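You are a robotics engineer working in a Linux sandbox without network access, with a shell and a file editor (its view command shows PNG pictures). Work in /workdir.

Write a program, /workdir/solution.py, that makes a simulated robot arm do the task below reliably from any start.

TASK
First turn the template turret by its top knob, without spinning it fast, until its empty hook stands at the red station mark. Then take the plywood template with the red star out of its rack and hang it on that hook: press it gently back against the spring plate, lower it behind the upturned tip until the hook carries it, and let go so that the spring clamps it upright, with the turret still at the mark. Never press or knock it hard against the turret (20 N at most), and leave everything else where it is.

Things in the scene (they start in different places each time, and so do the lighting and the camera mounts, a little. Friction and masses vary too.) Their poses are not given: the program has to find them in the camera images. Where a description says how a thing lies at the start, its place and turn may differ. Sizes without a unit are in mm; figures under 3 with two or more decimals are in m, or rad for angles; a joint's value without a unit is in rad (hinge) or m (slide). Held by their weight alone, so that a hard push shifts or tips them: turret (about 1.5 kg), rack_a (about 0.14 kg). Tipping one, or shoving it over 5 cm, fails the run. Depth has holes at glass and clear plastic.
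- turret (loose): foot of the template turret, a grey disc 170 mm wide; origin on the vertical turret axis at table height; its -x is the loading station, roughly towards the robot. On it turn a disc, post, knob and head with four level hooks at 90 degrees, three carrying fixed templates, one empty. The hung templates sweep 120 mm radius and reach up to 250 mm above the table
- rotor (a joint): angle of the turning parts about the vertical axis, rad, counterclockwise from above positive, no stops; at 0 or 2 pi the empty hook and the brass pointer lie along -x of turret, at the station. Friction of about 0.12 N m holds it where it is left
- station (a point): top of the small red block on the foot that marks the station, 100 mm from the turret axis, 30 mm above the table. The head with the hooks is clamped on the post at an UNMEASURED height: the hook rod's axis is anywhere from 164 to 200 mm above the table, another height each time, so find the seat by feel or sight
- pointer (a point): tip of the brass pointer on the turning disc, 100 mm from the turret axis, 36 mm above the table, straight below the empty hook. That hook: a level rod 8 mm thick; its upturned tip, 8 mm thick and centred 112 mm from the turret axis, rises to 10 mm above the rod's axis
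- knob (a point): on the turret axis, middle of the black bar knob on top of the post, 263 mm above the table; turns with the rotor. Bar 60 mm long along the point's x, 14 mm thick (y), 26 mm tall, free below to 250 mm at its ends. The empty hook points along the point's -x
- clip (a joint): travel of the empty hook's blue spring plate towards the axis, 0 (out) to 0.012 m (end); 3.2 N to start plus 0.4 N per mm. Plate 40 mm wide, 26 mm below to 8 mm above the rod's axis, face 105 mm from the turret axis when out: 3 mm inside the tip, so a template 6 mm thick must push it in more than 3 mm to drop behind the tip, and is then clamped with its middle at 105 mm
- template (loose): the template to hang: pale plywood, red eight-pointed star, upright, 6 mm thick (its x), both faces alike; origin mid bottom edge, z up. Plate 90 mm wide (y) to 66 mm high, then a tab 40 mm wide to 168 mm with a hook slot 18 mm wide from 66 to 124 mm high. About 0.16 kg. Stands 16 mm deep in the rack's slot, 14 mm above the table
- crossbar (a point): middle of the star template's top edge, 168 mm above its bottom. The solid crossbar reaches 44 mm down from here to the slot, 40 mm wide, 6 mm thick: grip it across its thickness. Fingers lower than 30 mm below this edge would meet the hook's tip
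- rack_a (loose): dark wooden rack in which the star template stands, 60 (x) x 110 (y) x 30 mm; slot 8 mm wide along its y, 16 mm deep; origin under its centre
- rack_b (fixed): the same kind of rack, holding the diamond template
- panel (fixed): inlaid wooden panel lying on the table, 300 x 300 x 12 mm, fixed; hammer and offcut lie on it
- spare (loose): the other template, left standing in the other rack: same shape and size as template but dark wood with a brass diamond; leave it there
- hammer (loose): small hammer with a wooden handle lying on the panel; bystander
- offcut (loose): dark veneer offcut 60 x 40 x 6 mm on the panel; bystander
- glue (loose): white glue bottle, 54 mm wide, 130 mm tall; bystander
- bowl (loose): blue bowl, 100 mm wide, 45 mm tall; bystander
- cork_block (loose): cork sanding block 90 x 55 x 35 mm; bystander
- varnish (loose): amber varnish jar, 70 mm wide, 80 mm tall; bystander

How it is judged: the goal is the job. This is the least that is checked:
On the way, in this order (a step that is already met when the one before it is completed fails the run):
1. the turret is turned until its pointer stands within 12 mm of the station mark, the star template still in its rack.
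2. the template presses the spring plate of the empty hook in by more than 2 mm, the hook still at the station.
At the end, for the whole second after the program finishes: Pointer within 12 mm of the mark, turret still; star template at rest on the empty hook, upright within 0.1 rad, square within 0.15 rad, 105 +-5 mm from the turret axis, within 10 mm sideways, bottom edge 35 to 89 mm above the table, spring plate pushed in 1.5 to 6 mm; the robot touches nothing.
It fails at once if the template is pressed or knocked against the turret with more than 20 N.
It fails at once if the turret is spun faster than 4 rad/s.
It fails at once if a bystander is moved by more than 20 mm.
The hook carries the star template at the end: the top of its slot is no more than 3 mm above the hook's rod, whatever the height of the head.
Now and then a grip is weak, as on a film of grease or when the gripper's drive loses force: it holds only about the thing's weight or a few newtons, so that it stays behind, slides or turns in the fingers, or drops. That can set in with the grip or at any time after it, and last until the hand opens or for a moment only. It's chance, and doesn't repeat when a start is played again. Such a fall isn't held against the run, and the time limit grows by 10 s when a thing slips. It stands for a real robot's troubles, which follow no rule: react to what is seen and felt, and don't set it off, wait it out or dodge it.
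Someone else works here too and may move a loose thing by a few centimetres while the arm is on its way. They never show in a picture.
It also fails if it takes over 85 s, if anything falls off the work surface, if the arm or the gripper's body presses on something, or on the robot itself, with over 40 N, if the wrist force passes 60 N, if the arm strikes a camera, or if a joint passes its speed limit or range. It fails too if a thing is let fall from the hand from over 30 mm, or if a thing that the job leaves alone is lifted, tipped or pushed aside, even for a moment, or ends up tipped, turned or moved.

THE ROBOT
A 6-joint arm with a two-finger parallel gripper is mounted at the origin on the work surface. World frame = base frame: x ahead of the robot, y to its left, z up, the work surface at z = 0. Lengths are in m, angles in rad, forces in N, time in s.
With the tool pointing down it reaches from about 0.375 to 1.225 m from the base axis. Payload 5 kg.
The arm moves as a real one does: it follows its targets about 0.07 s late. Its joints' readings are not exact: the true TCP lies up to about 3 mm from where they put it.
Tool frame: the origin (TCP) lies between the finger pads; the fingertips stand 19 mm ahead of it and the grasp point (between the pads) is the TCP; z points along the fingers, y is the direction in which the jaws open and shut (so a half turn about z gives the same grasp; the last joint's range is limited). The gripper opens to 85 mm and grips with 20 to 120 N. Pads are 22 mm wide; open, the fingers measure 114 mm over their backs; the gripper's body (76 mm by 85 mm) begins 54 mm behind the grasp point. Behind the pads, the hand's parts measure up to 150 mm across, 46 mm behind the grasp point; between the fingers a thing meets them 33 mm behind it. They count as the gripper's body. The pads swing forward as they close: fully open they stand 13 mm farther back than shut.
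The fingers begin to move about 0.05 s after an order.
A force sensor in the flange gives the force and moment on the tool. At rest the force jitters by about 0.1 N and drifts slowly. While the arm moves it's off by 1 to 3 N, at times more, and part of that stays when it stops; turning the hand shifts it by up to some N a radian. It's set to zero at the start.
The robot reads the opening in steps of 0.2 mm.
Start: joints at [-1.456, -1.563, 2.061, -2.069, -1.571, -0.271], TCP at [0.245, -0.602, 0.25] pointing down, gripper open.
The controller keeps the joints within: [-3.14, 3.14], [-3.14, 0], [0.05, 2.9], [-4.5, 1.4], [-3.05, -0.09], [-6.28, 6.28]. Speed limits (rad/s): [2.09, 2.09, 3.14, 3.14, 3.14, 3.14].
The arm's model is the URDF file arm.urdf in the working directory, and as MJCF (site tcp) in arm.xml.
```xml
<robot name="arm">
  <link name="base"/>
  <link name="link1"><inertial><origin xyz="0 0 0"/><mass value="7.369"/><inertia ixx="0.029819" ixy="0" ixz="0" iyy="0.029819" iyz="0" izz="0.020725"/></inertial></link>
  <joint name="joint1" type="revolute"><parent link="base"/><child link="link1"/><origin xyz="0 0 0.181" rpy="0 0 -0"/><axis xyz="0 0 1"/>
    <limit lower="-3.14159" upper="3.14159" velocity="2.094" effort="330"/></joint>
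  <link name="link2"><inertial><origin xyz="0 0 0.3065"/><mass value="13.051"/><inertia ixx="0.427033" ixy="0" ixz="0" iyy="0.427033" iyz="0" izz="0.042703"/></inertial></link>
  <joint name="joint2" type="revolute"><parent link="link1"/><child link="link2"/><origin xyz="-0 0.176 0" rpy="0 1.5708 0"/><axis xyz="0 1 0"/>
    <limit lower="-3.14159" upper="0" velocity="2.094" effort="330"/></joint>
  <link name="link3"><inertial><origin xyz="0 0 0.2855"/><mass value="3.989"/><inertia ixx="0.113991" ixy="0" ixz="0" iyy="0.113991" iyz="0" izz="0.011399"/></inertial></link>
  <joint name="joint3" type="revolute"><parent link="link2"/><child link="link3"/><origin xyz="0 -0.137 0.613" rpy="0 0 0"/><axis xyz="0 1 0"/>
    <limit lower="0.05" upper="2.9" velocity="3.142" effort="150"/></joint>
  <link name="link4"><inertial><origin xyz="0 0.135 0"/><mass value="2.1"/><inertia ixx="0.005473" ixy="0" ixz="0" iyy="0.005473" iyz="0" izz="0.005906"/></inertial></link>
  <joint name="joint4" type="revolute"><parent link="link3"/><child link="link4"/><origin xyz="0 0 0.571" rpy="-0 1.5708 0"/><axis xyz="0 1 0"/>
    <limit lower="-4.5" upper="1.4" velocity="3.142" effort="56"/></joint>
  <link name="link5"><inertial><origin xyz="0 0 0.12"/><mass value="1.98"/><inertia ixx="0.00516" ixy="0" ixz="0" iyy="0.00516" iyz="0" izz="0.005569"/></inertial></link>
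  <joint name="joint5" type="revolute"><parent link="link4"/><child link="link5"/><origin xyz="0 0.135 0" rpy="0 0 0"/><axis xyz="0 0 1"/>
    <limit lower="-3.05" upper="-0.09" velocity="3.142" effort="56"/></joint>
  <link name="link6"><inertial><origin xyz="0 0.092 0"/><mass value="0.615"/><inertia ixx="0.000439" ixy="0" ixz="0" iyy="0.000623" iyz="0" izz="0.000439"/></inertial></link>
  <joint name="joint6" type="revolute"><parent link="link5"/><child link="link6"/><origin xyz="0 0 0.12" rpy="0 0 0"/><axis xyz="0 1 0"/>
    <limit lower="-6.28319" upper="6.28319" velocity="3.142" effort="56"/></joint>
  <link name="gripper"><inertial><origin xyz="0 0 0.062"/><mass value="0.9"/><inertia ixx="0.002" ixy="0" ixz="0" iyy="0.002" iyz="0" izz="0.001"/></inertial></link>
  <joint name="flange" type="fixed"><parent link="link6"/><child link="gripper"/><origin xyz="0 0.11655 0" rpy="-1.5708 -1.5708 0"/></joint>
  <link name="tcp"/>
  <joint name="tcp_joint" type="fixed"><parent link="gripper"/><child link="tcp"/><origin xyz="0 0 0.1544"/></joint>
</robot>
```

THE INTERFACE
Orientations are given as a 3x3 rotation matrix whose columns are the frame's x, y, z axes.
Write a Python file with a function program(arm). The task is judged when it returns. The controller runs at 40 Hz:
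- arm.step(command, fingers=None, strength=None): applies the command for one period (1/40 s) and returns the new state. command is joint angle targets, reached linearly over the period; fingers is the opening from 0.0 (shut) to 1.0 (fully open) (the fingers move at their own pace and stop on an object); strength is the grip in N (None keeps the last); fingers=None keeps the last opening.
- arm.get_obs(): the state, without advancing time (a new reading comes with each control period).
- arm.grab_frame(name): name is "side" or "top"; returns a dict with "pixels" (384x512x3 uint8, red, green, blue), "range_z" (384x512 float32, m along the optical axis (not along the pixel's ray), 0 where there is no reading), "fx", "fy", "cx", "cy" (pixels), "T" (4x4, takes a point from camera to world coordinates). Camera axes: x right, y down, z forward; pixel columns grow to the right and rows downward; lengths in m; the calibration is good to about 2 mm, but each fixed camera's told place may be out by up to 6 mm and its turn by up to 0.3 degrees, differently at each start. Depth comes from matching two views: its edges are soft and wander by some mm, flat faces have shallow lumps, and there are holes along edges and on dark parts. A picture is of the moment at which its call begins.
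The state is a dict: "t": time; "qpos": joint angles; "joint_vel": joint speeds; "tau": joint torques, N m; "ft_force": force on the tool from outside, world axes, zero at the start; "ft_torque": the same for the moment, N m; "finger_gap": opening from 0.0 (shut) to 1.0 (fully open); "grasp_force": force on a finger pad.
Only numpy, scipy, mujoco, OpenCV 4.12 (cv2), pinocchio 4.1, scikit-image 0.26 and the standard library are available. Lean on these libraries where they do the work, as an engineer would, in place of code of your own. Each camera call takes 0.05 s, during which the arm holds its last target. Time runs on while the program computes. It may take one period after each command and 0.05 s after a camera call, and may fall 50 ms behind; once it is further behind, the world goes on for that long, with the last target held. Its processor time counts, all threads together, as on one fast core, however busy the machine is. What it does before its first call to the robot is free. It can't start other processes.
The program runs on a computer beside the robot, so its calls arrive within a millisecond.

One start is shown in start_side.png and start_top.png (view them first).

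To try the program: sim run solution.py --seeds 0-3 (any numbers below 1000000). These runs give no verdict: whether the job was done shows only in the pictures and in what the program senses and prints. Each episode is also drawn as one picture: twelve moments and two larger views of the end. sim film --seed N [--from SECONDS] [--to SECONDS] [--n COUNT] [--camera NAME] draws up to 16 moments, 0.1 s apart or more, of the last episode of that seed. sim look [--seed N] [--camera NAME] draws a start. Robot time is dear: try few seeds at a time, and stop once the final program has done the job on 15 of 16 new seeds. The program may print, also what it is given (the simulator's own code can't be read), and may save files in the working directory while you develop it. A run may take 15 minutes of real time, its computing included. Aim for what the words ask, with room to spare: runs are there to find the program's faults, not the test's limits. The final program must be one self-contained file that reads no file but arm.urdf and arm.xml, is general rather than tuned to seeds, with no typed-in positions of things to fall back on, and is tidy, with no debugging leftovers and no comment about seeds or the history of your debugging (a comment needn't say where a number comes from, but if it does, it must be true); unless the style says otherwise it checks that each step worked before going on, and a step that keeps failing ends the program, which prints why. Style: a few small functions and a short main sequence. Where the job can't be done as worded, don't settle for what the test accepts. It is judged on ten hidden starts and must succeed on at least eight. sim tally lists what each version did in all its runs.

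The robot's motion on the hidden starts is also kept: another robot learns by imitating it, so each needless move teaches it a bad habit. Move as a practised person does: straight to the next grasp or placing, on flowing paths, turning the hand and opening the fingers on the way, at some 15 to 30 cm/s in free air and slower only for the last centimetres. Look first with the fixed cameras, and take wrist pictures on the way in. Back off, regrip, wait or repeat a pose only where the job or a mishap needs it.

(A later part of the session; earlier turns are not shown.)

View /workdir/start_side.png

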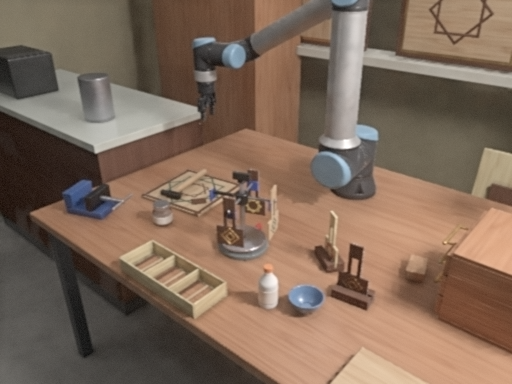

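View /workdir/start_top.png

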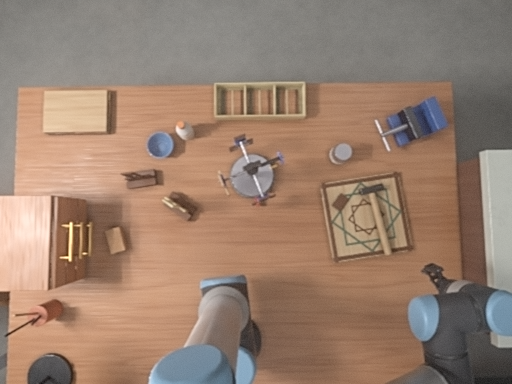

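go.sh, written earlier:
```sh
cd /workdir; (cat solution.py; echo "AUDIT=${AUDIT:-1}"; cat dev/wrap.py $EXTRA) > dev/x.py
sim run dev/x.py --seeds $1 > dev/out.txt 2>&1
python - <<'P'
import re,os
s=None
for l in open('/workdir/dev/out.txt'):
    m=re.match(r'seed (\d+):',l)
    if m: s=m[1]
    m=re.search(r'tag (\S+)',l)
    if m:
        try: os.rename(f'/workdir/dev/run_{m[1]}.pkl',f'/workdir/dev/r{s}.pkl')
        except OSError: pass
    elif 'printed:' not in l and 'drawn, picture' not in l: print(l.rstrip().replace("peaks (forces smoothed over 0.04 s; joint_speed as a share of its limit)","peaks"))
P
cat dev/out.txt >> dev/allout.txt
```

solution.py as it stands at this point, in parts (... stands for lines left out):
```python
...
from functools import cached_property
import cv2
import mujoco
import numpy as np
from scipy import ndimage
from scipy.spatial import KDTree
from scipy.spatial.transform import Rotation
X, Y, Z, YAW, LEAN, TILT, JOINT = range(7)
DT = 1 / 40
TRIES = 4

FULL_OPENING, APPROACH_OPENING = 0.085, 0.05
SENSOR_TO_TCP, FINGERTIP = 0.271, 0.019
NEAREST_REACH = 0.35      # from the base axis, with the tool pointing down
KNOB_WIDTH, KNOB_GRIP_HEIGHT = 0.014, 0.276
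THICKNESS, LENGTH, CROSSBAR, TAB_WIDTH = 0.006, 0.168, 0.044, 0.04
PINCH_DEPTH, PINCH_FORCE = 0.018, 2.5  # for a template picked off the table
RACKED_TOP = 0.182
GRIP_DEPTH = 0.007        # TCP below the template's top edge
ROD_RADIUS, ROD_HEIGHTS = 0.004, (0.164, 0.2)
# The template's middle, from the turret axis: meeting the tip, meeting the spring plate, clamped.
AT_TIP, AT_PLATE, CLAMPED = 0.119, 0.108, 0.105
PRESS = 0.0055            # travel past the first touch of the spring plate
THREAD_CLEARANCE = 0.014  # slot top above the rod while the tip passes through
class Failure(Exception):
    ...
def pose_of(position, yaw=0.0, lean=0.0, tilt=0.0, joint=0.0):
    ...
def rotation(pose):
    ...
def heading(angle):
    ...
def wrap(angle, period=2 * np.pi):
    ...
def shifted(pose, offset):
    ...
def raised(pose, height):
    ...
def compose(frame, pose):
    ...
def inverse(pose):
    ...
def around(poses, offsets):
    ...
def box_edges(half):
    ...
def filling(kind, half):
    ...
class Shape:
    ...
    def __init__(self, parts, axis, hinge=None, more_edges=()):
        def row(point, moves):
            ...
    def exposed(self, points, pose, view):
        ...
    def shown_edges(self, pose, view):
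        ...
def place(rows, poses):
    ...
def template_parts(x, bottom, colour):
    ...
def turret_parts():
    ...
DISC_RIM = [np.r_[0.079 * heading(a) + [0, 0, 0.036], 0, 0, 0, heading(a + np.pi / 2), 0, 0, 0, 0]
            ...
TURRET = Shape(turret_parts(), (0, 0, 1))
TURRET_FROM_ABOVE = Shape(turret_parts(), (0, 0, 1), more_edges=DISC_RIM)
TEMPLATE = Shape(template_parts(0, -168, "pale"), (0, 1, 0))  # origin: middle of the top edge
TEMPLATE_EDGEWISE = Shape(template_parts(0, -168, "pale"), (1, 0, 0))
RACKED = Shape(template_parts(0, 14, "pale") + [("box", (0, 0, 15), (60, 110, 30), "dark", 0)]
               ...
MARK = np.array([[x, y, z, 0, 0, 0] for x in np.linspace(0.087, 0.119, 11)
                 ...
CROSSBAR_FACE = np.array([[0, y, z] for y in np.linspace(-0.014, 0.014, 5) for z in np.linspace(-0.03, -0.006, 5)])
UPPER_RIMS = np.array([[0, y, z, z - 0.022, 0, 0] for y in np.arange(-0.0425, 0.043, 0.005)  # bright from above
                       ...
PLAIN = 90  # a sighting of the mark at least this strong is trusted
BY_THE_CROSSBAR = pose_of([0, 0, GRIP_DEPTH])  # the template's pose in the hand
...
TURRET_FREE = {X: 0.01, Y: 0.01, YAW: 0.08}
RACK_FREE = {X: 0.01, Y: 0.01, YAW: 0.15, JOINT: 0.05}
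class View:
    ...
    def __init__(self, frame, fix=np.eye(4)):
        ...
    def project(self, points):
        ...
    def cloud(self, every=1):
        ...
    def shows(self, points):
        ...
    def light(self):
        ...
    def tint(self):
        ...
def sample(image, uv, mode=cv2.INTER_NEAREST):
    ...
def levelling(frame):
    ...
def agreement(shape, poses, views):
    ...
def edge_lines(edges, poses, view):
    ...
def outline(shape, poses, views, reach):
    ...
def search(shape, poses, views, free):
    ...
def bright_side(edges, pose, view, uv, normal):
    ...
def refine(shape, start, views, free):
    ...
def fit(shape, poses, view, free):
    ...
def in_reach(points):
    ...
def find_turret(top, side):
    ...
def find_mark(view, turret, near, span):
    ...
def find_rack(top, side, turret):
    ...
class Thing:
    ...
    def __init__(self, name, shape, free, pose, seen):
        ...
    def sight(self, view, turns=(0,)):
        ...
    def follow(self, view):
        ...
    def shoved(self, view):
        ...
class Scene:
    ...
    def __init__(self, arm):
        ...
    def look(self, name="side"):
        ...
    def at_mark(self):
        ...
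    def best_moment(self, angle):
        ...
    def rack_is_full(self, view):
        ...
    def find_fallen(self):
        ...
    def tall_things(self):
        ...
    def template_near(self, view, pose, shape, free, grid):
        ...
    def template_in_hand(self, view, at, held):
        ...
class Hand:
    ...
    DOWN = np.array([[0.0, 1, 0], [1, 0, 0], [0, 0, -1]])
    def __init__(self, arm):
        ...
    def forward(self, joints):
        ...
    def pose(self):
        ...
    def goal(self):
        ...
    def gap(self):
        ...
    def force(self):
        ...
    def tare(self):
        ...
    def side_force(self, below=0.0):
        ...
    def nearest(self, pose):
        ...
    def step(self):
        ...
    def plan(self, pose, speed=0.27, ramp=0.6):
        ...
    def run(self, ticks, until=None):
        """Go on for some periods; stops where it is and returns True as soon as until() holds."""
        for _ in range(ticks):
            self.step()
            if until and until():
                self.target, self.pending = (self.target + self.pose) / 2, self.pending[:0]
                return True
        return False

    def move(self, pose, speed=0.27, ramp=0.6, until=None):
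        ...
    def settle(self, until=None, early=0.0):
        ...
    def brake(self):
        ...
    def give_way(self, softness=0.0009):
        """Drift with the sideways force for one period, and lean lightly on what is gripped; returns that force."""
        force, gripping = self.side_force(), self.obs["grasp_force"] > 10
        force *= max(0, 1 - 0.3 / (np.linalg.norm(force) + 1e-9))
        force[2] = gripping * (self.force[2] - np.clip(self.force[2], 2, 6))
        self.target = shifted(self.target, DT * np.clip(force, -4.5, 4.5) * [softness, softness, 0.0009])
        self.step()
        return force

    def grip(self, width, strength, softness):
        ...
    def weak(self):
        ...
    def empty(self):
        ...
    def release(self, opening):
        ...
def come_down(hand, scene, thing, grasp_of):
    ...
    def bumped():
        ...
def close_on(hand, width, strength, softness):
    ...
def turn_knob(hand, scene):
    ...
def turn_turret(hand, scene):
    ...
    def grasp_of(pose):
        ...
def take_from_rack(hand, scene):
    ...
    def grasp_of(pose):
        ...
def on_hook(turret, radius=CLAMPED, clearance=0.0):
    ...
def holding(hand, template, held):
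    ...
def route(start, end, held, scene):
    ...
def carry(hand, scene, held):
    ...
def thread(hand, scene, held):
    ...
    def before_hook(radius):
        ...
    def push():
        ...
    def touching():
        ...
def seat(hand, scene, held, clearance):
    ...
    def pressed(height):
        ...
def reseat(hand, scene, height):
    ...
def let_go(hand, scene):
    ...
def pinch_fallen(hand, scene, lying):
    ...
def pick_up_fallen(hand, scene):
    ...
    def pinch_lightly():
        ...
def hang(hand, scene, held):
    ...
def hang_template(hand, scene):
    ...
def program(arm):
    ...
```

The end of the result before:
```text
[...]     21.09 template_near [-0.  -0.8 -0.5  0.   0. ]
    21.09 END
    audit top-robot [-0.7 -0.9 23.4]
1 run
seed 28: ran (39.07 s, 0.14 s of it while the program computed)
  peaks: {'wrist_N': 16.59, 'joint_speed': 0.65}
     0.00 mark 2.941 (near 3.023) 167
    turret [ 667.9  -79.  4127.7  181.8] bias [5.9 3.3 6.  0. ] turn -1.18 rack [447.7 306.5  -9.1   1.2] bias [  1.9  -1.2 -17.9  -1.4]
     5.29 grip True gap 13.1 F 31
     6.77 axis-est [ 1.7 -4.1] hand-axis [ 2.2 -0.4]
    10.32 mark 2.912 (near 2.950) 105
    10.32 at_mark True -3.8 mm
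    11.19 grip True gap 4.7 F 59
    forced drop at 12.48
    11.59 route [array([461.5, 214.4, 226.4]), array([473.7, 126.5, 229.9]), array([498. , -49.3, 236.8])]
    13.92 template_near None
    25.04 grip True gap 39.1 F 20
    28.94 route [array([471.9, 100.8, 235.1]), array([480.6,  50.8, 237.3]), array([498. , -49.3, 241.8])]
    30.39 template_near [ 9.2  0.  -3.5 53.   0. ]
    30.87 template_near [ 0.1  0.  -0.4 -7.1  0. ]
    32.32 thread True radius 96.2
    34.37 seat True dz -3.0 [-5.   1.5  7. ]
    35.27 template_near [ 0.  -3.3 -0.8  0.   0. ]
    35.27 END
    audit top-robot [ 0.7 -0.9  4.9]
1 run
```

```bash
cd /workdir && python - <<'E'
import ast,re
s=open('solution.py').read();t=ast.parse(s)
names=[n.name for n in ast.walk(t) if isinstance(n,(ast.FunctionDef,ast.ClassDef))]+[x.id for n in t.body if isinstance(n,ast.Assign) for g in n.targets for x in ast.walk(g) if isinstance(x,ast.Name)]
print('unused',[n for n in names if len(re.findall(r'\b'+n+r'\b',s))<2])
E
sed -n '/-- the job/,$p' solution.py; wc -l solution.py
```

```text
unused ['program']
# ---------------------------------------------------------------- the job

def come_down(hand, scene, thing, grasp_of):
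    """Lower the open fingers around a thing, looking on the way in and on arrival in case it has been moved."""
    def bumped():
        return hand.force[2] > 6 or np.linalg.norm(hand.side_force()) > 4

    for _ in range(TRIES):
        pose = grasp_of(thing.pose)
        hand.move(raised(pose, 0.024), 0.14, 0.4)
        hand.plan(pose, 0.04, 0.4)
        while hand.target[Z] > pose[Z] + 0.032:
            hand.step()
        hand.tare()
        if thing.follow(scene.look()):
            hand.brake()
        elif hand.settle(bumped, early=0.15):
            hand.move(raised(hand.goal, 0.01), 0.1, 0.1)
            thing.follow(scene.look())
        elif not thing.follow(scene.look()):
            return
        hand.move(raised(hand.goal, pose[Z] + 0.035 - hand.goal[Z]), 0.12, 0.3)
        hand.move(raised(grasp_of(thing.pose), 0.04), 0.12, 0.3)
    raise Failure(f"could not get the fingers around the {thing.name}")


def close_on(hand, width, strength, softness):
    """Grip, and grip afresh if the grip is weak; tells whether it holds."""
    for _ in range(2):
        hand.opening = width + 0.016
        if hand.grip(width, strength, softness):
            return True
        hand.release(width + 0.016)
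    return False


def turn_knob(hand, scene):
    """Turn the gripped knob, yielding sideways; returns where the axis is felt to be, or None if the grip gave way.

    If the mark was not plainly seen before, it is sighted on the way and the turn corrected."""
    start, gap, turret = hand.goal[YAW], hand.gap, scene.turret
    moment = np.inf if scene.sure_of_mark else scene.best_moment(scene.to_turn)
    hand.plan(hand.goal + scene.to_turn * np.eye(7)[YAW], 0.24, 0.7)
    off_centre, jaws, places = 0.0, [], []
    while len(hand.pending):
        jaw, turning, turned = heading(hand.target[YAW]), hand.pending[0, YAW], hand.pose[YAW] - start
        if abs(turned) > abs(moment):
            moment, pose = np.inf, turret.pose + turret.bias + turned * np.eye(7)[YAW]
            mark, strength = find_mark(scene.look(), pose, turret.pose[YAW] + scene.to_turn, 0.4)
            if strength > PLAIN:
                hand.plan(hand.goal + (mark - turret.pose[YAW] - scene.to_turn) * np.eye(7)[YAW], 0.04, 0.4)
                scene.to_turn = mark - turret.pose[YAW]
        hand.target = shifted(hand.target, off_centre * turning * jaw)
        off_centre += 0.002 * turning * hand.give_way() @ jaw
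        jaws.append(heading(hand.pose[YAW]))
        places.append(jaws[-1] @ (hand.pose[:3] + hand.side_force() / 8000))
        if hand.gap > gap + 0.003:
            hand.brake()
            return None
    return np.linalg.lstsq(np.array(jaws), np.array(places), rcond=None)[0]


def turn_turret(hand, scene):
    """Turn the empty hook to the mark, and correct the cameras by where the axis is felt to be."""
    turret, rack = scene.turret, scene.rack

    def grasp_of(pose):
        return hand.nearest(pose_of([pose[X], pose[Y], KNOB_GRIP_HEIGHT], pose[YAW] + np.pi / 2))
    hand.move(raised(grasp_of(turret.pose), 0.075))
    for _ in range(TRIES):
        hand.opening = FULL_OPENING
        come_down(hand, scene, turret, grasp_of)
        axis = turn_knob(hand, scene) if close_on(hand, KNOB_WIDTH, 30, 0.0009) else None
        angle, hand.opening = scene.to_turn, APPROACH_OPENING
        hand.run(2)
        turret.pose = turret.pose + angle * np.eye(7)[YAW]
        seen = turret.sight(scene.look(), turns=[0] if axis is not None else np.linspace(-angle, 0, 30))
        scene.to_turn = wrap(turret.pose[YAW] - seen[YAW])
        hand.move(raised(hand.goal, 0.055), 0.2, 0.4)
        if axis is not None and abs(angle) > 0.7:
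            error = pose_of(axis - turret.pose[:3])
            rack.pose, rack.bias = rack.pose + error, rack.bias - error
            scene.fixes["top"][:3, 3] += error[:3]
            turret.pose = turret.pose + error
            turret.bias[:3] = (seen - turret.pose)[:3]
        if abs(scene.to_turn) < 0.05:
            return
        turret.pose = seen - turret.bias
    raise Failure("could not turn the turret to its mark")


def take_from_rack(hand, scene):
    """Check the turret against its mark, grip the crossbar and draw the template out of the slot.

    Returns how it sits in the hand. If the grip weakens on the way up, the template is put back and gripped afresh."""
    def grasp_of(pose):
        return hand.nearest(pose_of([pose[X], pose[Y], RACKED_TOP - GRIP_DEPTH], pose[YAW]))
    for _ in range(TRIES):
        hand.opening = APPROACH_OPENING
        if np.linalg.norm((hand.goal - scene.rack.pose)[:2]) > 0.05:
            hand.move(raised(grasp_of(scene.rack.pose), 0.12))
        hand.move(raised(grasp_of(scene.rack.pose), 0.06), 0.2, 0.4)
        come_down(hand, scene, scene.rack, grasp_of)
        hand.opening = THICKNESS + 0.016
        if not scene.at_mark():
            hand.move(raised(hand.goal, 0.16))
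            turn_turret(hand, scene)
        elif close_on(hand, THICKNESS, 60, 0.002):
            in_slot = hand.goal
            if not hand.move(raised(in_slot, 0.048), 0.12, 0.3, hand.weak):
                return BY_THE_CROSSBAR
            if not hand.empty() and not hand.move(in_slot, 0.04, 0.15, lambda: hand.force[2] > 4):
                hand.settle()
        hand.release(APPROACH_OPENING)
    raise Failure("could not take the template from its rack")


def on_hook(turret, radius=CLAMPED, clearance=0.0):
    """Pose of the template square to the empty hook, with the top of its slot this far above the rod."""
    pose = turret.pose
    top = pose[:3] + radius * heading(pose[YAW]) + [0, 0, pose[JOINT] + ROD_RADIUS + CROSSBAR + clearance]
    return pose_of(top, pose[YAW])


def holding(hand, template, held):
    """The hand pose that puts the held template at the given pose, with either face forward."""
    options = [compose(template + turn * np.eye(7)[YAW], inverse(held)) for turn in (0, np.pi)]
    pose = max(options, key=lambda option: np.cos(hand.nearest(option)[YAW] - option[YAW]))
    pose[YAW] = hand.nearest(pose)[YAW]
    return pose


def route(start, end, held, scene):
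    """Waypoints of a short path on which the carried template keeps clear of the turret and other tall things."""
    tree, tops = scene.tall_things()
    bottom_edge = np.array([[*compose(held, pose_of([0, y, -LENGTH]))[:3], 0, 0, 0] for y in (-0.045, 0, 0.045)])
    grid = np.linspace(-0.12, 0.12, 7)
    vias = around((start + end) / 2, {X: grid, Y: grid})
    paths = [[start, (start + via) / 2, via, end] for via in vias if np.hypot(via[X], via[Y]) > NEAREST_REACH]
    paths += [[start, raised(start, height), raised(start + share * (end - start), height), end]
              for height in (0.17, 0.26) for share in (0.5, 0.75, 1)]
    paths = np.array(paths)
    poses = np.linspace(paths[:, :-1], paths[:, 1:], 8, axis=2).reshape(-1, 7)
    points = place(bottom_edge, poses).reshape(len(paths), -1, 3)[:, 6:]
    distance, nearest = tree.query(points[..., :2])
    room = np.maximum(distance, points[..., 2] - tops[nearest]).min(1)
    length = np.linalg.norm(np.diff(paths, axis=1)[..., :3], axis=2).sum(1)
    return paths[np.argmin(length + 15 * np.maximum(0.04 - room, 0))][1:]


def carry(hand, scene, held):
    """Bring the template before the hook; tells whether it is still in the hand."""
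    path = route(hand.goal, holding(hand, on_hook(scene.turret, 0.175, THREAD_CLEARANCE), held), held, scene)
    for pose in path:
        for _ in range(hand.plan(pose)):
            if hand.empty():
                hand.brake()
                return False
            hand.step()
    return True


def thread(hand, scene, held):
    """Pass the slot over the hook's tip until the template meets the spring plate.

    Returns how the template sits in the hand, or None if it has been lost."""
    turret, nudge = scene.turret, np.zeros(3)

    def before_hook(radius):
        return holding(hand, shifted(on_hook(turret, radius, THREAD_CLEARANCE), nudge), held)

    def push():
        return hand.side_force(0.06) @ heading(turret.pose[YAW])

    def touching():
        return push() > 2 or hand.empty()

    for _ in range(TRIES + 1):
        hand.move(before_hook(0.15), 0.1, 0.5)
        hand.settle(early=0.2)
        if hand.empty():
            return None
        hand.tare()
        at, view = hand.pose, scene.look()
        turret.follow(view)
        held, outward = scene.template_in_hand(view, at, held), heading(turret.pose[YAW])
        correction = abs(before_hook(0.15) - hand.goal)
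        if correction[:3].max() > 0.015 or correction[LEAN:].max() > 0.05:
            continue
        met = (hand.move(before_hook(AT_TIP + 0.004), 0.08, 0.3, touching)
               or hand.move(before_hook(AT_PLATE - 0.008), 0.02, 0.2, touching))
        if hand.empty():
            return None
        early = (hand.pose - before_hook(AT_PLATE))[:3] @ outward
        if turret.shoved(scene.look()):
            hand.move(shifted(hand.goal, 0.025 * outward), 0.1, 0.3)
        elif met and early < (AT_TIP - AT_PLATE) / 2:
            return compose(inverse(hand.pose), on_hook(turret, AT_PLATE, THREAD_CLEARANCE))
        elif met:  # a rail of the slot has met the tip; the twist on the wrist tells which one
            sideways = np.cross([0, 0, 1], outward)
            contact = -(hand.obs["ft_torque"] - hand.zero_moment)[2] / push()
            nudge += 0.004 * sideways * np.sign(contact - rotation(hand.pose) @ held[:3] @ sideways)
    raise Failure("could not pass the slot over the hook")


def seat(hand, scene, held, clearance):
    """Press the spring plate in and lower the template behind the tip; tells whether the rod was felt to carry it."""
    def pressed(height):
        return holding(hand, on_hook(scene.turret, AT_PLATE - PRESS, height), held)
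    hand.move(pressed(clearance), 0.02, 0.15, lambda: np.linalg.norm(hand.side_force(0.06)) > 9)
    hand.settle(early=0.1)
    if hand.move(pressed(0.005), 0.022, 0.15, lambda: hand.force[2] > 7):
        return False
    sliding = hand.force[2]
    return hand.move(pressed(-0.007), 0.007, 0.15, lambda: hand.force[2] > sliding + 3)


def reseat(hand, scene, height):
    """Grip a template that hangs too high on the hook, and seat it."""
    pose = holding(hand, on_hook(scene.turret, CLAMPED + 0.001, height), BY_THE_CROSSBAR)
    hand.opening = THICKNESS + 0.02
    hand.move(raised(pose, 0.04), 0.15, 0.4)
    hand.tare()
    if hand.move(pose, 0.06, 0.3, lambda: hand.force[2] > 6) or not close_on(hand, THICKNESS, 60, 0.0):
        return False
    return seat(hand, scene, BY_THE_CROSSBAR, max(height, 0.005) + 0.003)


def let_go(hand, scene):
    """Open, rise and look; returns the picture and the template's height above its seat, None if it is not there."""
    hand.release(hand.width + 0.016)
    hand.move(raised(hand.goal, 0.055), 0.15, 0.4)
    hand.settle()
    view = scene.look()
    scene.turret.follow(view)
    seated = on_hook(scene.turret)
    found = scene.template_near(view, seated, TEMPLATE, {JOINT: 0.004, Z: 0.004}, {Z: [0, 0.006, 0.012]})
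    return view, None if found is None else found[Z] - seated[Z]


def pinch_fallen(hand, scene, lying):
    """Feel for the table and grip the edges of the lying template's crossbar; tells whether it holds."""
    spot = lying[:3] - PINCH_DEPTH * heading(lying[YAW])
    way = np.linspace(spot, lying[:3] - LENGTH * heading(lying[YAW]), 5)[:, :2]
    if np.linalg.norm(way, axis=1).min() < NEAREST_REACH or (scene.tall_things()[0].query(way)[0][:3] < 0.075).any():
        raise Failure("the template has fallen where the hand has no room")
    pinch = hand.nearest(pose_of([spot[X], spot[Y], FINGERTIP], lying[YAW] + np.pi / 2))
    hand.opening = TAB_WIDTH + 0.016
    hand.move(raised(pinch, 0.32))
    hand.move(raised(pinch, 0.006), 0.2)
    hand.settle(early=0.1)
    hand.tare()
    hand.move(raised(hand.goal, -0.02), 0.006, 0.2, lambda: hand.force[2] > 3)
    hand.move(raised(hand.pose, 0.003), 0.02, 0.1)
    return close_on(hand, TAB_WIDTH, 20, 0.002)


def pick_up_fallen(hand, scene):
    """Pinch the lying template so lightly that it swings upright as the hand rises.

    Returns how it sits in the hand, or None if it could not be gripped."""
    def pinch_lightly():
        hand.opening += 2e-5 * np.clip(hand.obs["grasp_force"] - PINCH_FORCE, -3, 3)

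    for spot in (hand.goal, hand.start):  # out of the top camera's way
        hand.move(pose_of([spot[X], spot[Y], 0.34], hand.goal[YAW]))
    hand.settle()
    lying = scene.find_fallen()
    if not pinch_fallen(hand, scene, lying):
        return None
    pinch, hand.opening = hand.goal, hand.gap + 0.0005
    hand.run(16, pinch_lightly)
    for angle in np.linspace(0, np.pi / 2, 9)[1:]:
        arc = (np.cos(angle) - 1) * heading(lying[YAW]) + [0, 0, 1.04 * np.sin(angle)]
        hand.move(shifted(pinch, (LENGTH - PINCH_DEPTH) * arc), 0.1, 0.4, pinch_lightly)
    hand.settle(pinch_lightly)
    hand.opening, hand.strength = 0.0, 70
    hand.run(6)
    top_edge = hand.goal[:3] + [0, 0, PINCH_DEPTH + THICKNESS / 2 - FINGERTIP]
    held = compose(inverse(hand.goal), pose_of(top_edge, lying[YAW]))
    hand.move(raised(hand.goal, 0.06), 0.15, 0.4)
    return held


def hang(hand, scene, held):
    """Carry, thread and seat the held template; tells whether the rod was felt to carry it."""
    if held is None or not carry(hand, scene, held):
        return False
    for _ in range(2):
        held_at_plate, threaded = thread(hand, scene, held), hand.goal
        if held_at_plate is None:
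            return False
        felt_seat = seat(hand, scene, held_at_plate, THREAD_CLEARANCE)
        lowered = threaded[Z] - hand.goal[Z] > 0.005
        if felt_seat or (lowered and not scene.turret.shoved(scene.look())):
            return felt_seat
        hand.move(threaded, 0.04, 0.2)
    raise Failure("could not lower the template behind the hook's tip")


def hang_template(hand, scene):
    """Hang the template from wherever it is, until it is seen to rest on the hook."""
    in_rack, height = True, None
    for _ in range(TRIES):
        if height is None:
            felt_seat = hang(hand, scene, take_from_rack(hand, scene) if in_rack else pick_up_fallen(hand, scene))
        else:
            felt_seat = reseat(hand, scene, height)
        view, height = let_go(hand, scene)
        if height is not None and height < (0.005 if felt_seat else 0.0025):
            return
        in_rack = scene.rack_is_full(view)
    raise Failure("the template does not come to hang on the hook")


def program(arm):
    cv2.setNumThreads(1)
    hand = Hand(arm)
    try:
        scene = Scene(arm)
        turn_turret(hand, scene)
        hang_template(hand, scene)
    except Failure as failure:
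        print("Stopped:", failure)
981 solution.py
```

```bash
cd /workdir && python - <<'E'
s=open('solution.py').read()
def rep(a,b):
    global s
    assert s.count(a)==1,a
    s=s.replace(a,b)
rep('hand.side_force() / 8000','hand.side_force() / ARM_STIFFNESS')
rep('KNOB_WIDTH, KNOB_GRIP_HEIGHT =','ARM_STIFFNESS = 8000      # N/m, sideways at the TCP, roughly\nKNOB_WIDTH, KNOB_GRIP_HEIGHT =')
rep('np.pi / 2))\n    hand.move(raised(grasp_of(turret.pose), 0.075))','np.pi / 2))\n\n    hand.move(raised(grasp_of(turret.pose), 0.075))')
rep('pose[YAW]))\n    for _ in range(TRIES):\n        hand.opening = APPROACH','pose[YAW]))\n\n    for _ in range(TRIES):\n        hand.opening = APPROACH')
rep('height), held)\n    hand.move(pressed','height), held)\n\n    hand.move(pressed')
rep('''    way = np.linspace(spot, lying[:3] - LENGTH * heading(lying[YAW]), 5)[:, :2]
    if np.linalg.norm(way, axis=1).min() < NEAREST_REACH or (scene.tall_things()[0].query(way)[0][:3] < 0.075).any():
''','''    way = np.linspace(spot, lying[:3] - LENGTH * heading(lying[YAW]), 5)[:, :2]  # of the hand, as it will rise
    room, _ = scene.tall_things()[0].query(way[:3])
    if np.linalg.norm(way, axis=1).min() < NEAREST_REACH or room.min() < 0.075:
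''')
open('solution.py','w').write(s)
E
sim run solution.py --seeds 100-103
```

```text
seed 100: ran (18.01 s, 0.18 s of it while the program computed)
  peaks (forces smoothed over 0.04 s; joint_speed as a share of its limit): {'wrist_N': 9.6, 'joint_speed': 0.46}
seed 101: ran (20.32 s, 0.15 s of it while the program computed)
  peaks (forces smoothed over 0.04 s; joint_speed as a share of its limit): {'wrist_N': 9.47, 'joint_speed': 0.55}
seed 102: ran (22.07 s, 0.19 s of it while the program computed)
  peaks (forces smoothed over 0.04 s; joint_speed as a share of its limit): {'wrist_N': 8.82, 'joint_speed': 0.47}; upsets: ['turret was moved 26 mm at 15.5 s']
seed 103: ran (19.82 s, 0.19 s of it while the program computed)
  peaks (forces smoothed over 0.04 s; joint_speed as a share of its limit): {'wrist_N': 8.45, 'joint_speed': 0.47}; upsets: ['turret was moved 18 mm at 14.3 s']
seed 100 drawn, picture: /workdir/pics/film_66_100.png
seed 101 drawn, picture: /workdir/pics/film_66_101.png
seed 102 drawn, picture: /workdir/pics/film_66_102.png
seed 103 drawn, picture: /workdir/pics/film_66_103.png
4 run
```

View /workdir/pics/film_66_102.png

```bash
cd /workdir && sim film --help; sim film --seed 101 --from 11 --to 11 --n 1 --camera top; python -c "
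import cv2,glob,os
for f in sorted(glob.glob('pics/*'),key=os.path.getmtime)[-3:]: print(f,cv2.imread(f).shape)"
```

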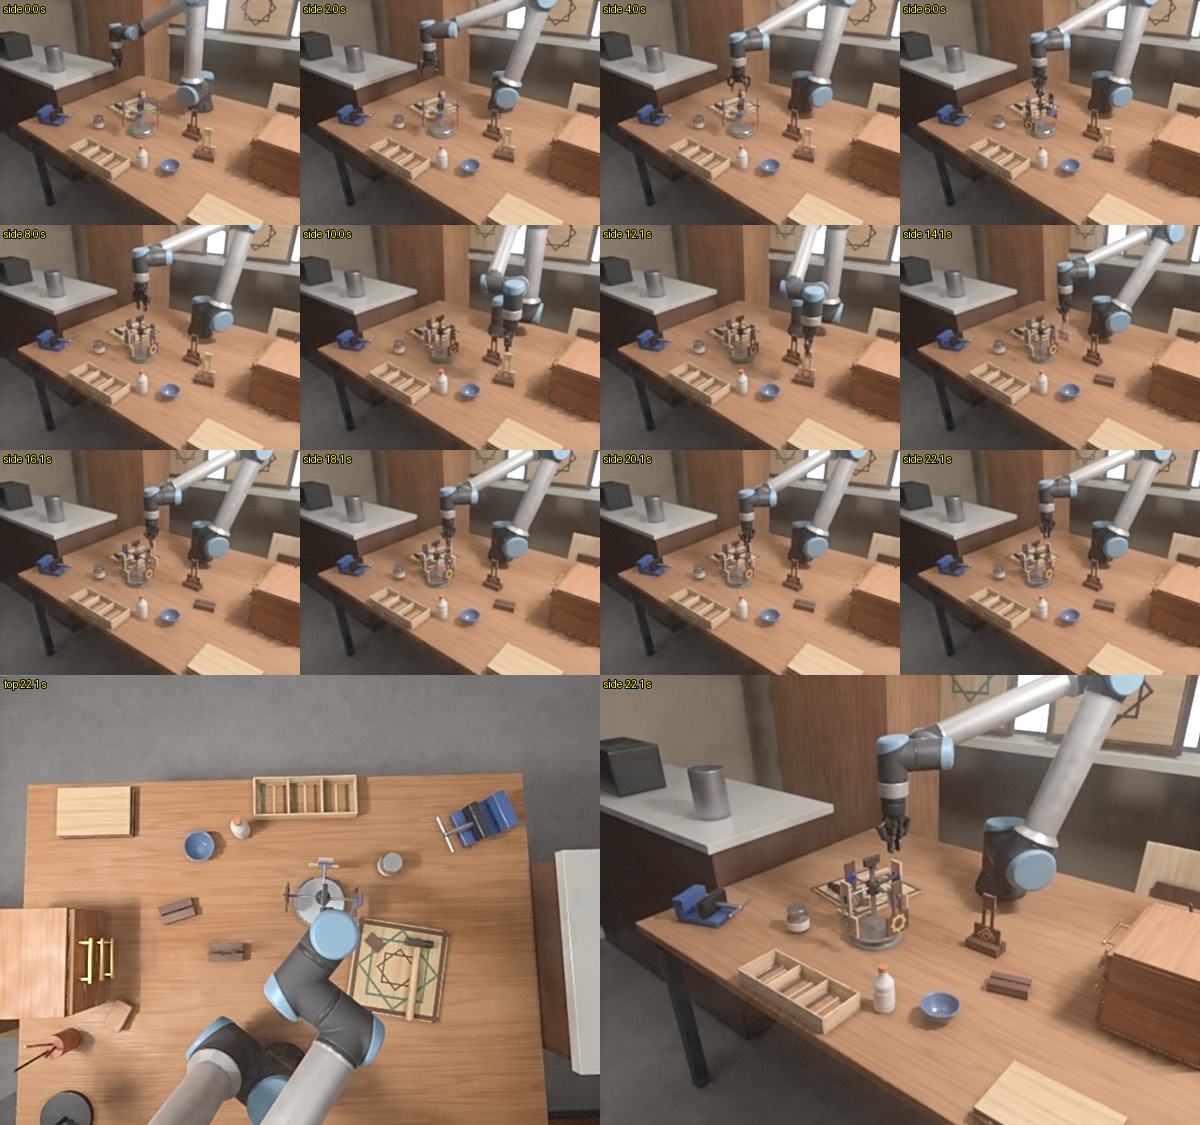

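```text
usage: sim film [-h] [--seed SEED] [--from START] [--to STOP] [--n N]
                [--camera CAMERA]

options:
  -h, --help       show this help message and exit
  --seed SEED
  --from START
  --to STOP
  --n N
  --camera CAMERA
picture: /workdir/pics/part_2_101.png
pics/film_66_102.png (1125, 1200, 3)
pics/film_66_103.png (1125, 1200, 3)
pics/part_2_101.png (450, 1200, 3)
```

```bash
cd /workdir && bash dev/go.sh 102-103 && python dev/plot.py 102:13.5:22 103:12.5:20 && python dev/audit.py 102 103 31 30
```

View /workdir/dev/o.png

View /workdir/dev/a.png

```text
seed 102: ran (24.11 s, 0.16 s of it while the program computed)
  peaks: {'wrist_N': 8.83, 'joint_speed': 0.47}; upsets: ['turret was moved 26 mm at 15.4 s']
     0.00 mark 3.053 (near 2.928) 149
    turret [ 535.1 -117.3  635.   180. ] bias [-0.8 -3.3 -6.4  0. ] turn 2.41 rack [527.8 331.4 277.   -2.4] bias [ 1.5 -1.6  3.5  0.3]
     4.93 grip True gap 13.1 F 31
     7.23 axis-est [-2.7  1.9] hand-axis [-1.1  0. ]
     7.28 sight turret [ 3.1  1.  -6.5  0. ]
    10.78 mark 2.999 (near 3.046) 3
    10.78 at_mark True -0.0 mm
    11.73 grip True gap 4.7 F 59
    12.13 route [array([502.8, 265.1, 226. ]), array([481.3, 197.1, 229. ]), array([358.2, -98.9, 235. ])]
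    14.46 template_near [  0.   -5.4   0.4   0.  -19.6]
    14.46 template_near [ 0.  -1.1  0.1  0.   0. ]
    15.93 sight turret [ 10.2 -24.4  -2.    0. ]
    16.81 template_near [-0.   0.  -0.5 -0.  -7.2]
    16.81 template_near [ 0.  -0.4  0.1  0.  -0. ]
    18.21 thread True radius 106.4
    19.71 seat True dz 0.8 [-6.3  1.6  7.5]
    20.61 template_near [-0.   1.   0.8  0.   0. ]
    20.61 END
    audit top-robot [ 1.7  1.3 -2.6]
seed 103: ran (22.07 s, 0.15 s of it while the program computed)
  peaks: {'wrist_N': 9.01, 'joint_speed': 0.47}; upsets: ['turret was moved 18 mm at 14.3 s']
     0.00 mark 3.345 (near 2.985) 74
    turret [ 643.2 -105.1 1640.9  168. ] bias [-0.4 -5.1 -1.3  0. ] turn 1.70 rack [ 374.4  271.6 -214.5   -7.6] bias [-2.3 -6.5  6.7 11.7]
     5.12 grip True gap 13.1 F 32
     6.08 mark 3.305 (near 3.344) 232
     7.00 axis-est [ 3.3 -1. ] hand-axis [-1.1 -0.2]
     7.05 sight turret [-1.4 -2.1 14.5  0. ]
    10.62 mark 3.310 (near 3.317) 100
    10.62 at_mark True -0.7 mm
    11.78 grip True gap 4.7 F 59
    12.18 route [array([399.7, 169.6, 223. ]), array([424.4,  68.2, 223. ]), array([ 473.9, -134.6,  223. ])]
    14.32 sight turret [  1.2 -16.8   2.6   0. ]
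    14.32 template_near [ 0.  -7.2 -1.4  0.   7.7]
    14.32 template_near [ 0.   0.8 -0.2  0.  -0. ]
    15.60 thread True radius 108.9
    17.50 seat True dz -2.0 [-7.  -0.8  7.1]
    18.40 template_near [ 0.  -1.2 -1.1  0.   0. ]
    18.40 END
    audit top-robot [-1.2 -2.1 13.3]
2 run
102 score -0.16 radial 105.6 lateral 0.5 gap above rod 0.5 tilt 0.001 mark off -3.1 mm (strength 12)
103 score 0.73 radial 103.9 lateral -3.1 gap above rod -0.8 tilt 0.067 mark off 2.0 mm (strength 97)
31 score 0.39 radial 102.9 lateral -5.0 gap above rod 0.7 tilt 0.006 mark off -4.3 mm (strength 93)
30 score 0.58 radial 105.2 lateral 0.0 gap above rod -1.2 tilt -0.011 mark off -3.8 mm (strength 42)
```

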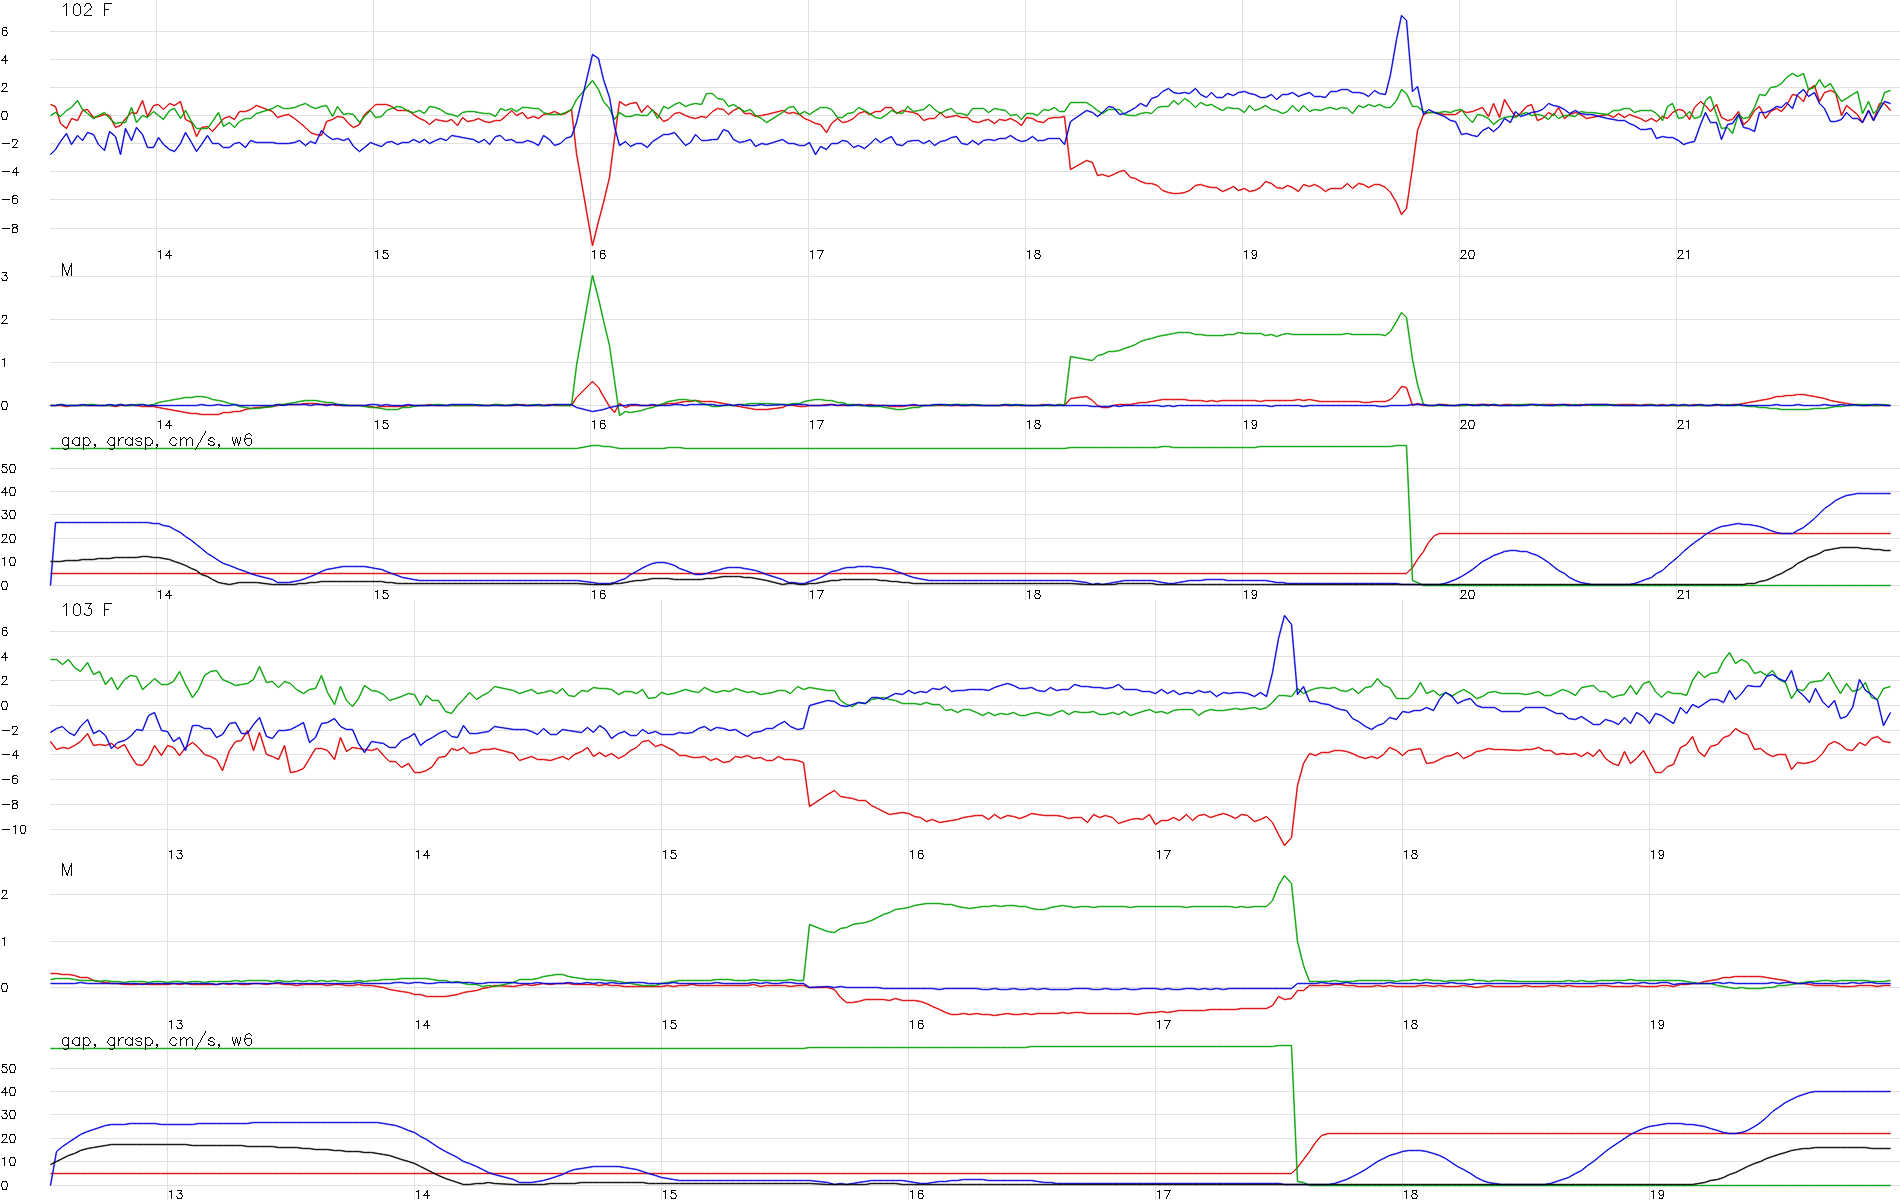

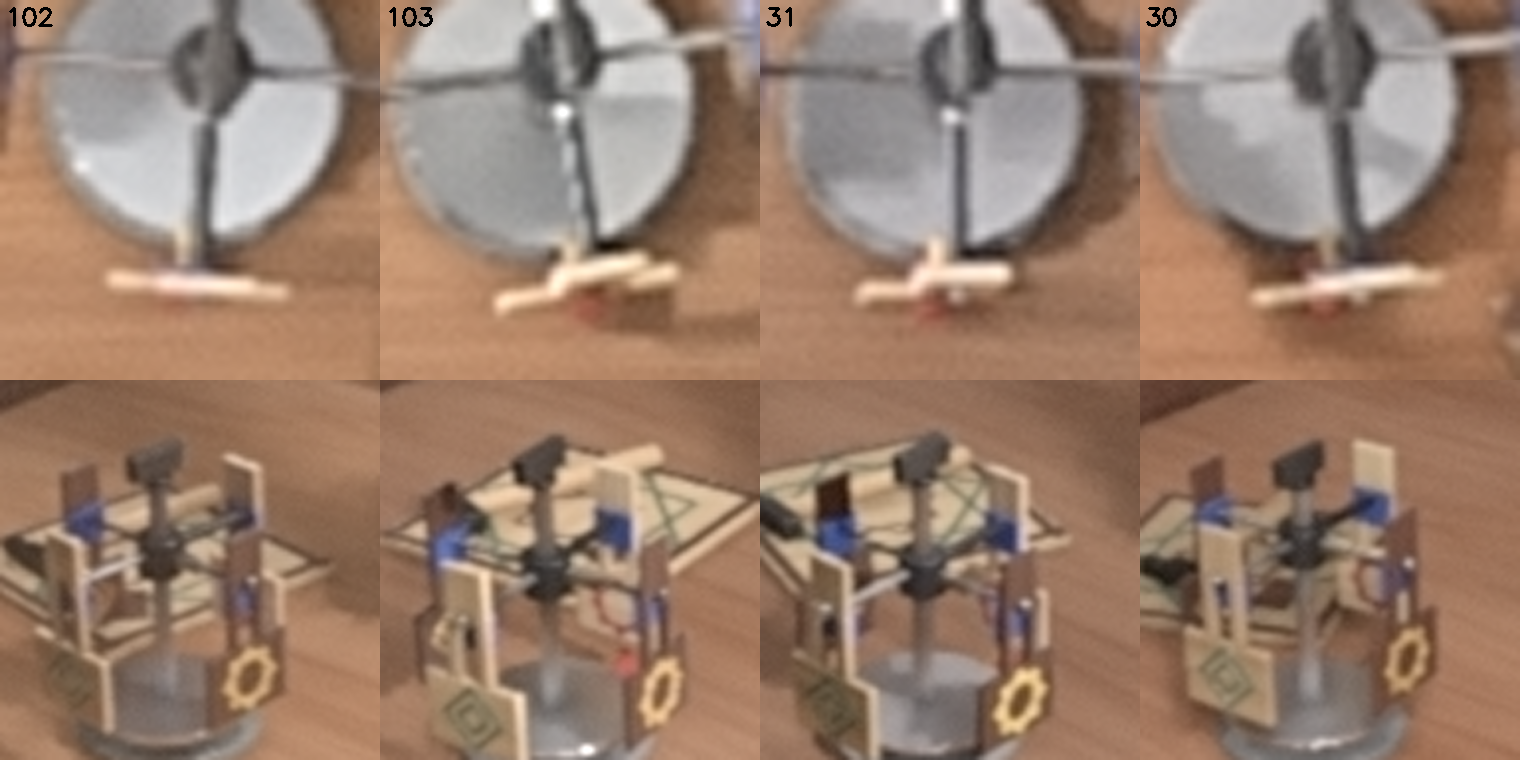

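```bash
cd /workdir && python - <<'E'
s=open('solution.py').read()
a='''                self.target, self.pending = (self.target + self.pose) / 2, self.pending[:0]
'''
assert s.count(a)==1
open('solution.py','w').write(s.replace(a,a+'                self.step()\n'))
E
cat > dev/ends.py <<'E'
# end views of plain runs, from the drawn films: top view while the hand is at the rack, side view at the end
import sys,re,subprocess,cv2,numpy as np,glob,os
T=[]
for a in sys.argv[1:]:
    s,t=a.split(':')
    out=subprocess.run(f'sim film --seed {s} --from {t} --to {t} --n 1 --camera top',shell=True,capture_output=True,text=True).stdout
    top=cv2.imread(re.search(r'(/\S+png)',out)[1])[:,:600]
    side=cv2.imread(max(glob.glob(f'pics/film_*_{s}.png'),key=os.path.getmtime))[675:,600:]
    a=cv2.resize(top[170:310,250:410],(480,420),interpolation=cv2.INTER_CUBIC);b=cv2.resize(side[130:310,200:380],(480,480),interpolation=cv2.INTER_CUBIC)
    cv2.putText(a,s,(5,25),0,.8,(0,0,0),2);T.append(np.vstack([a,b]))
cv2.imwrite('dev/o.png',np.hstack(T))
E
sim run solution.py --seeds 200-203 | tee -a dev/final.txt; python dev/ends.py 200:11.3 201:11.3 202:11.3 203:11.3
```

View /workdir/dev/o.png

```text
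seed 200: ran (19.56 s, 0.18 s of it while the program computed)
  peaks (forces smoothed over 0.04 s; joint_speed as a share of its limit): {'wrist_N': 9.16, 'joint_speed': 0.47}
seed 201: ran (19.74 s, 0.17 s of it while the program computed)
  peaks (forces smoothed over 0.04 s; joint_speed as a share of its limit): {'wrist_N': 9.27, 'joint_speed': 0.47}
seed 202: ran (19.42 s, 0.19 s of it while the program computed)
  peaks (forces smoothed over 0.04 s; joint_speed as a share of its limit): {'wrist_N': 10.66, 'joint_speed': 0.47}
seed 203: ran (19.47 s, 0.17 s of it while the program computed)
  peaks (forces smoothed over 0.04 s; joint_speed as a share of its limit): {'wrist_N': 10.15, 'joint_speed': 0.72}
seed 200 drawn, picture: /workdir/pics/film_72_200.png
seed 201 drawn, picture: /workdir/pics/film_72_201.png
seed 202 drawn, picture: /workdir/pics/film_72_202.png
seed 203 drawn, picture: /workdir/pics/film_72_203.png
4 run
```

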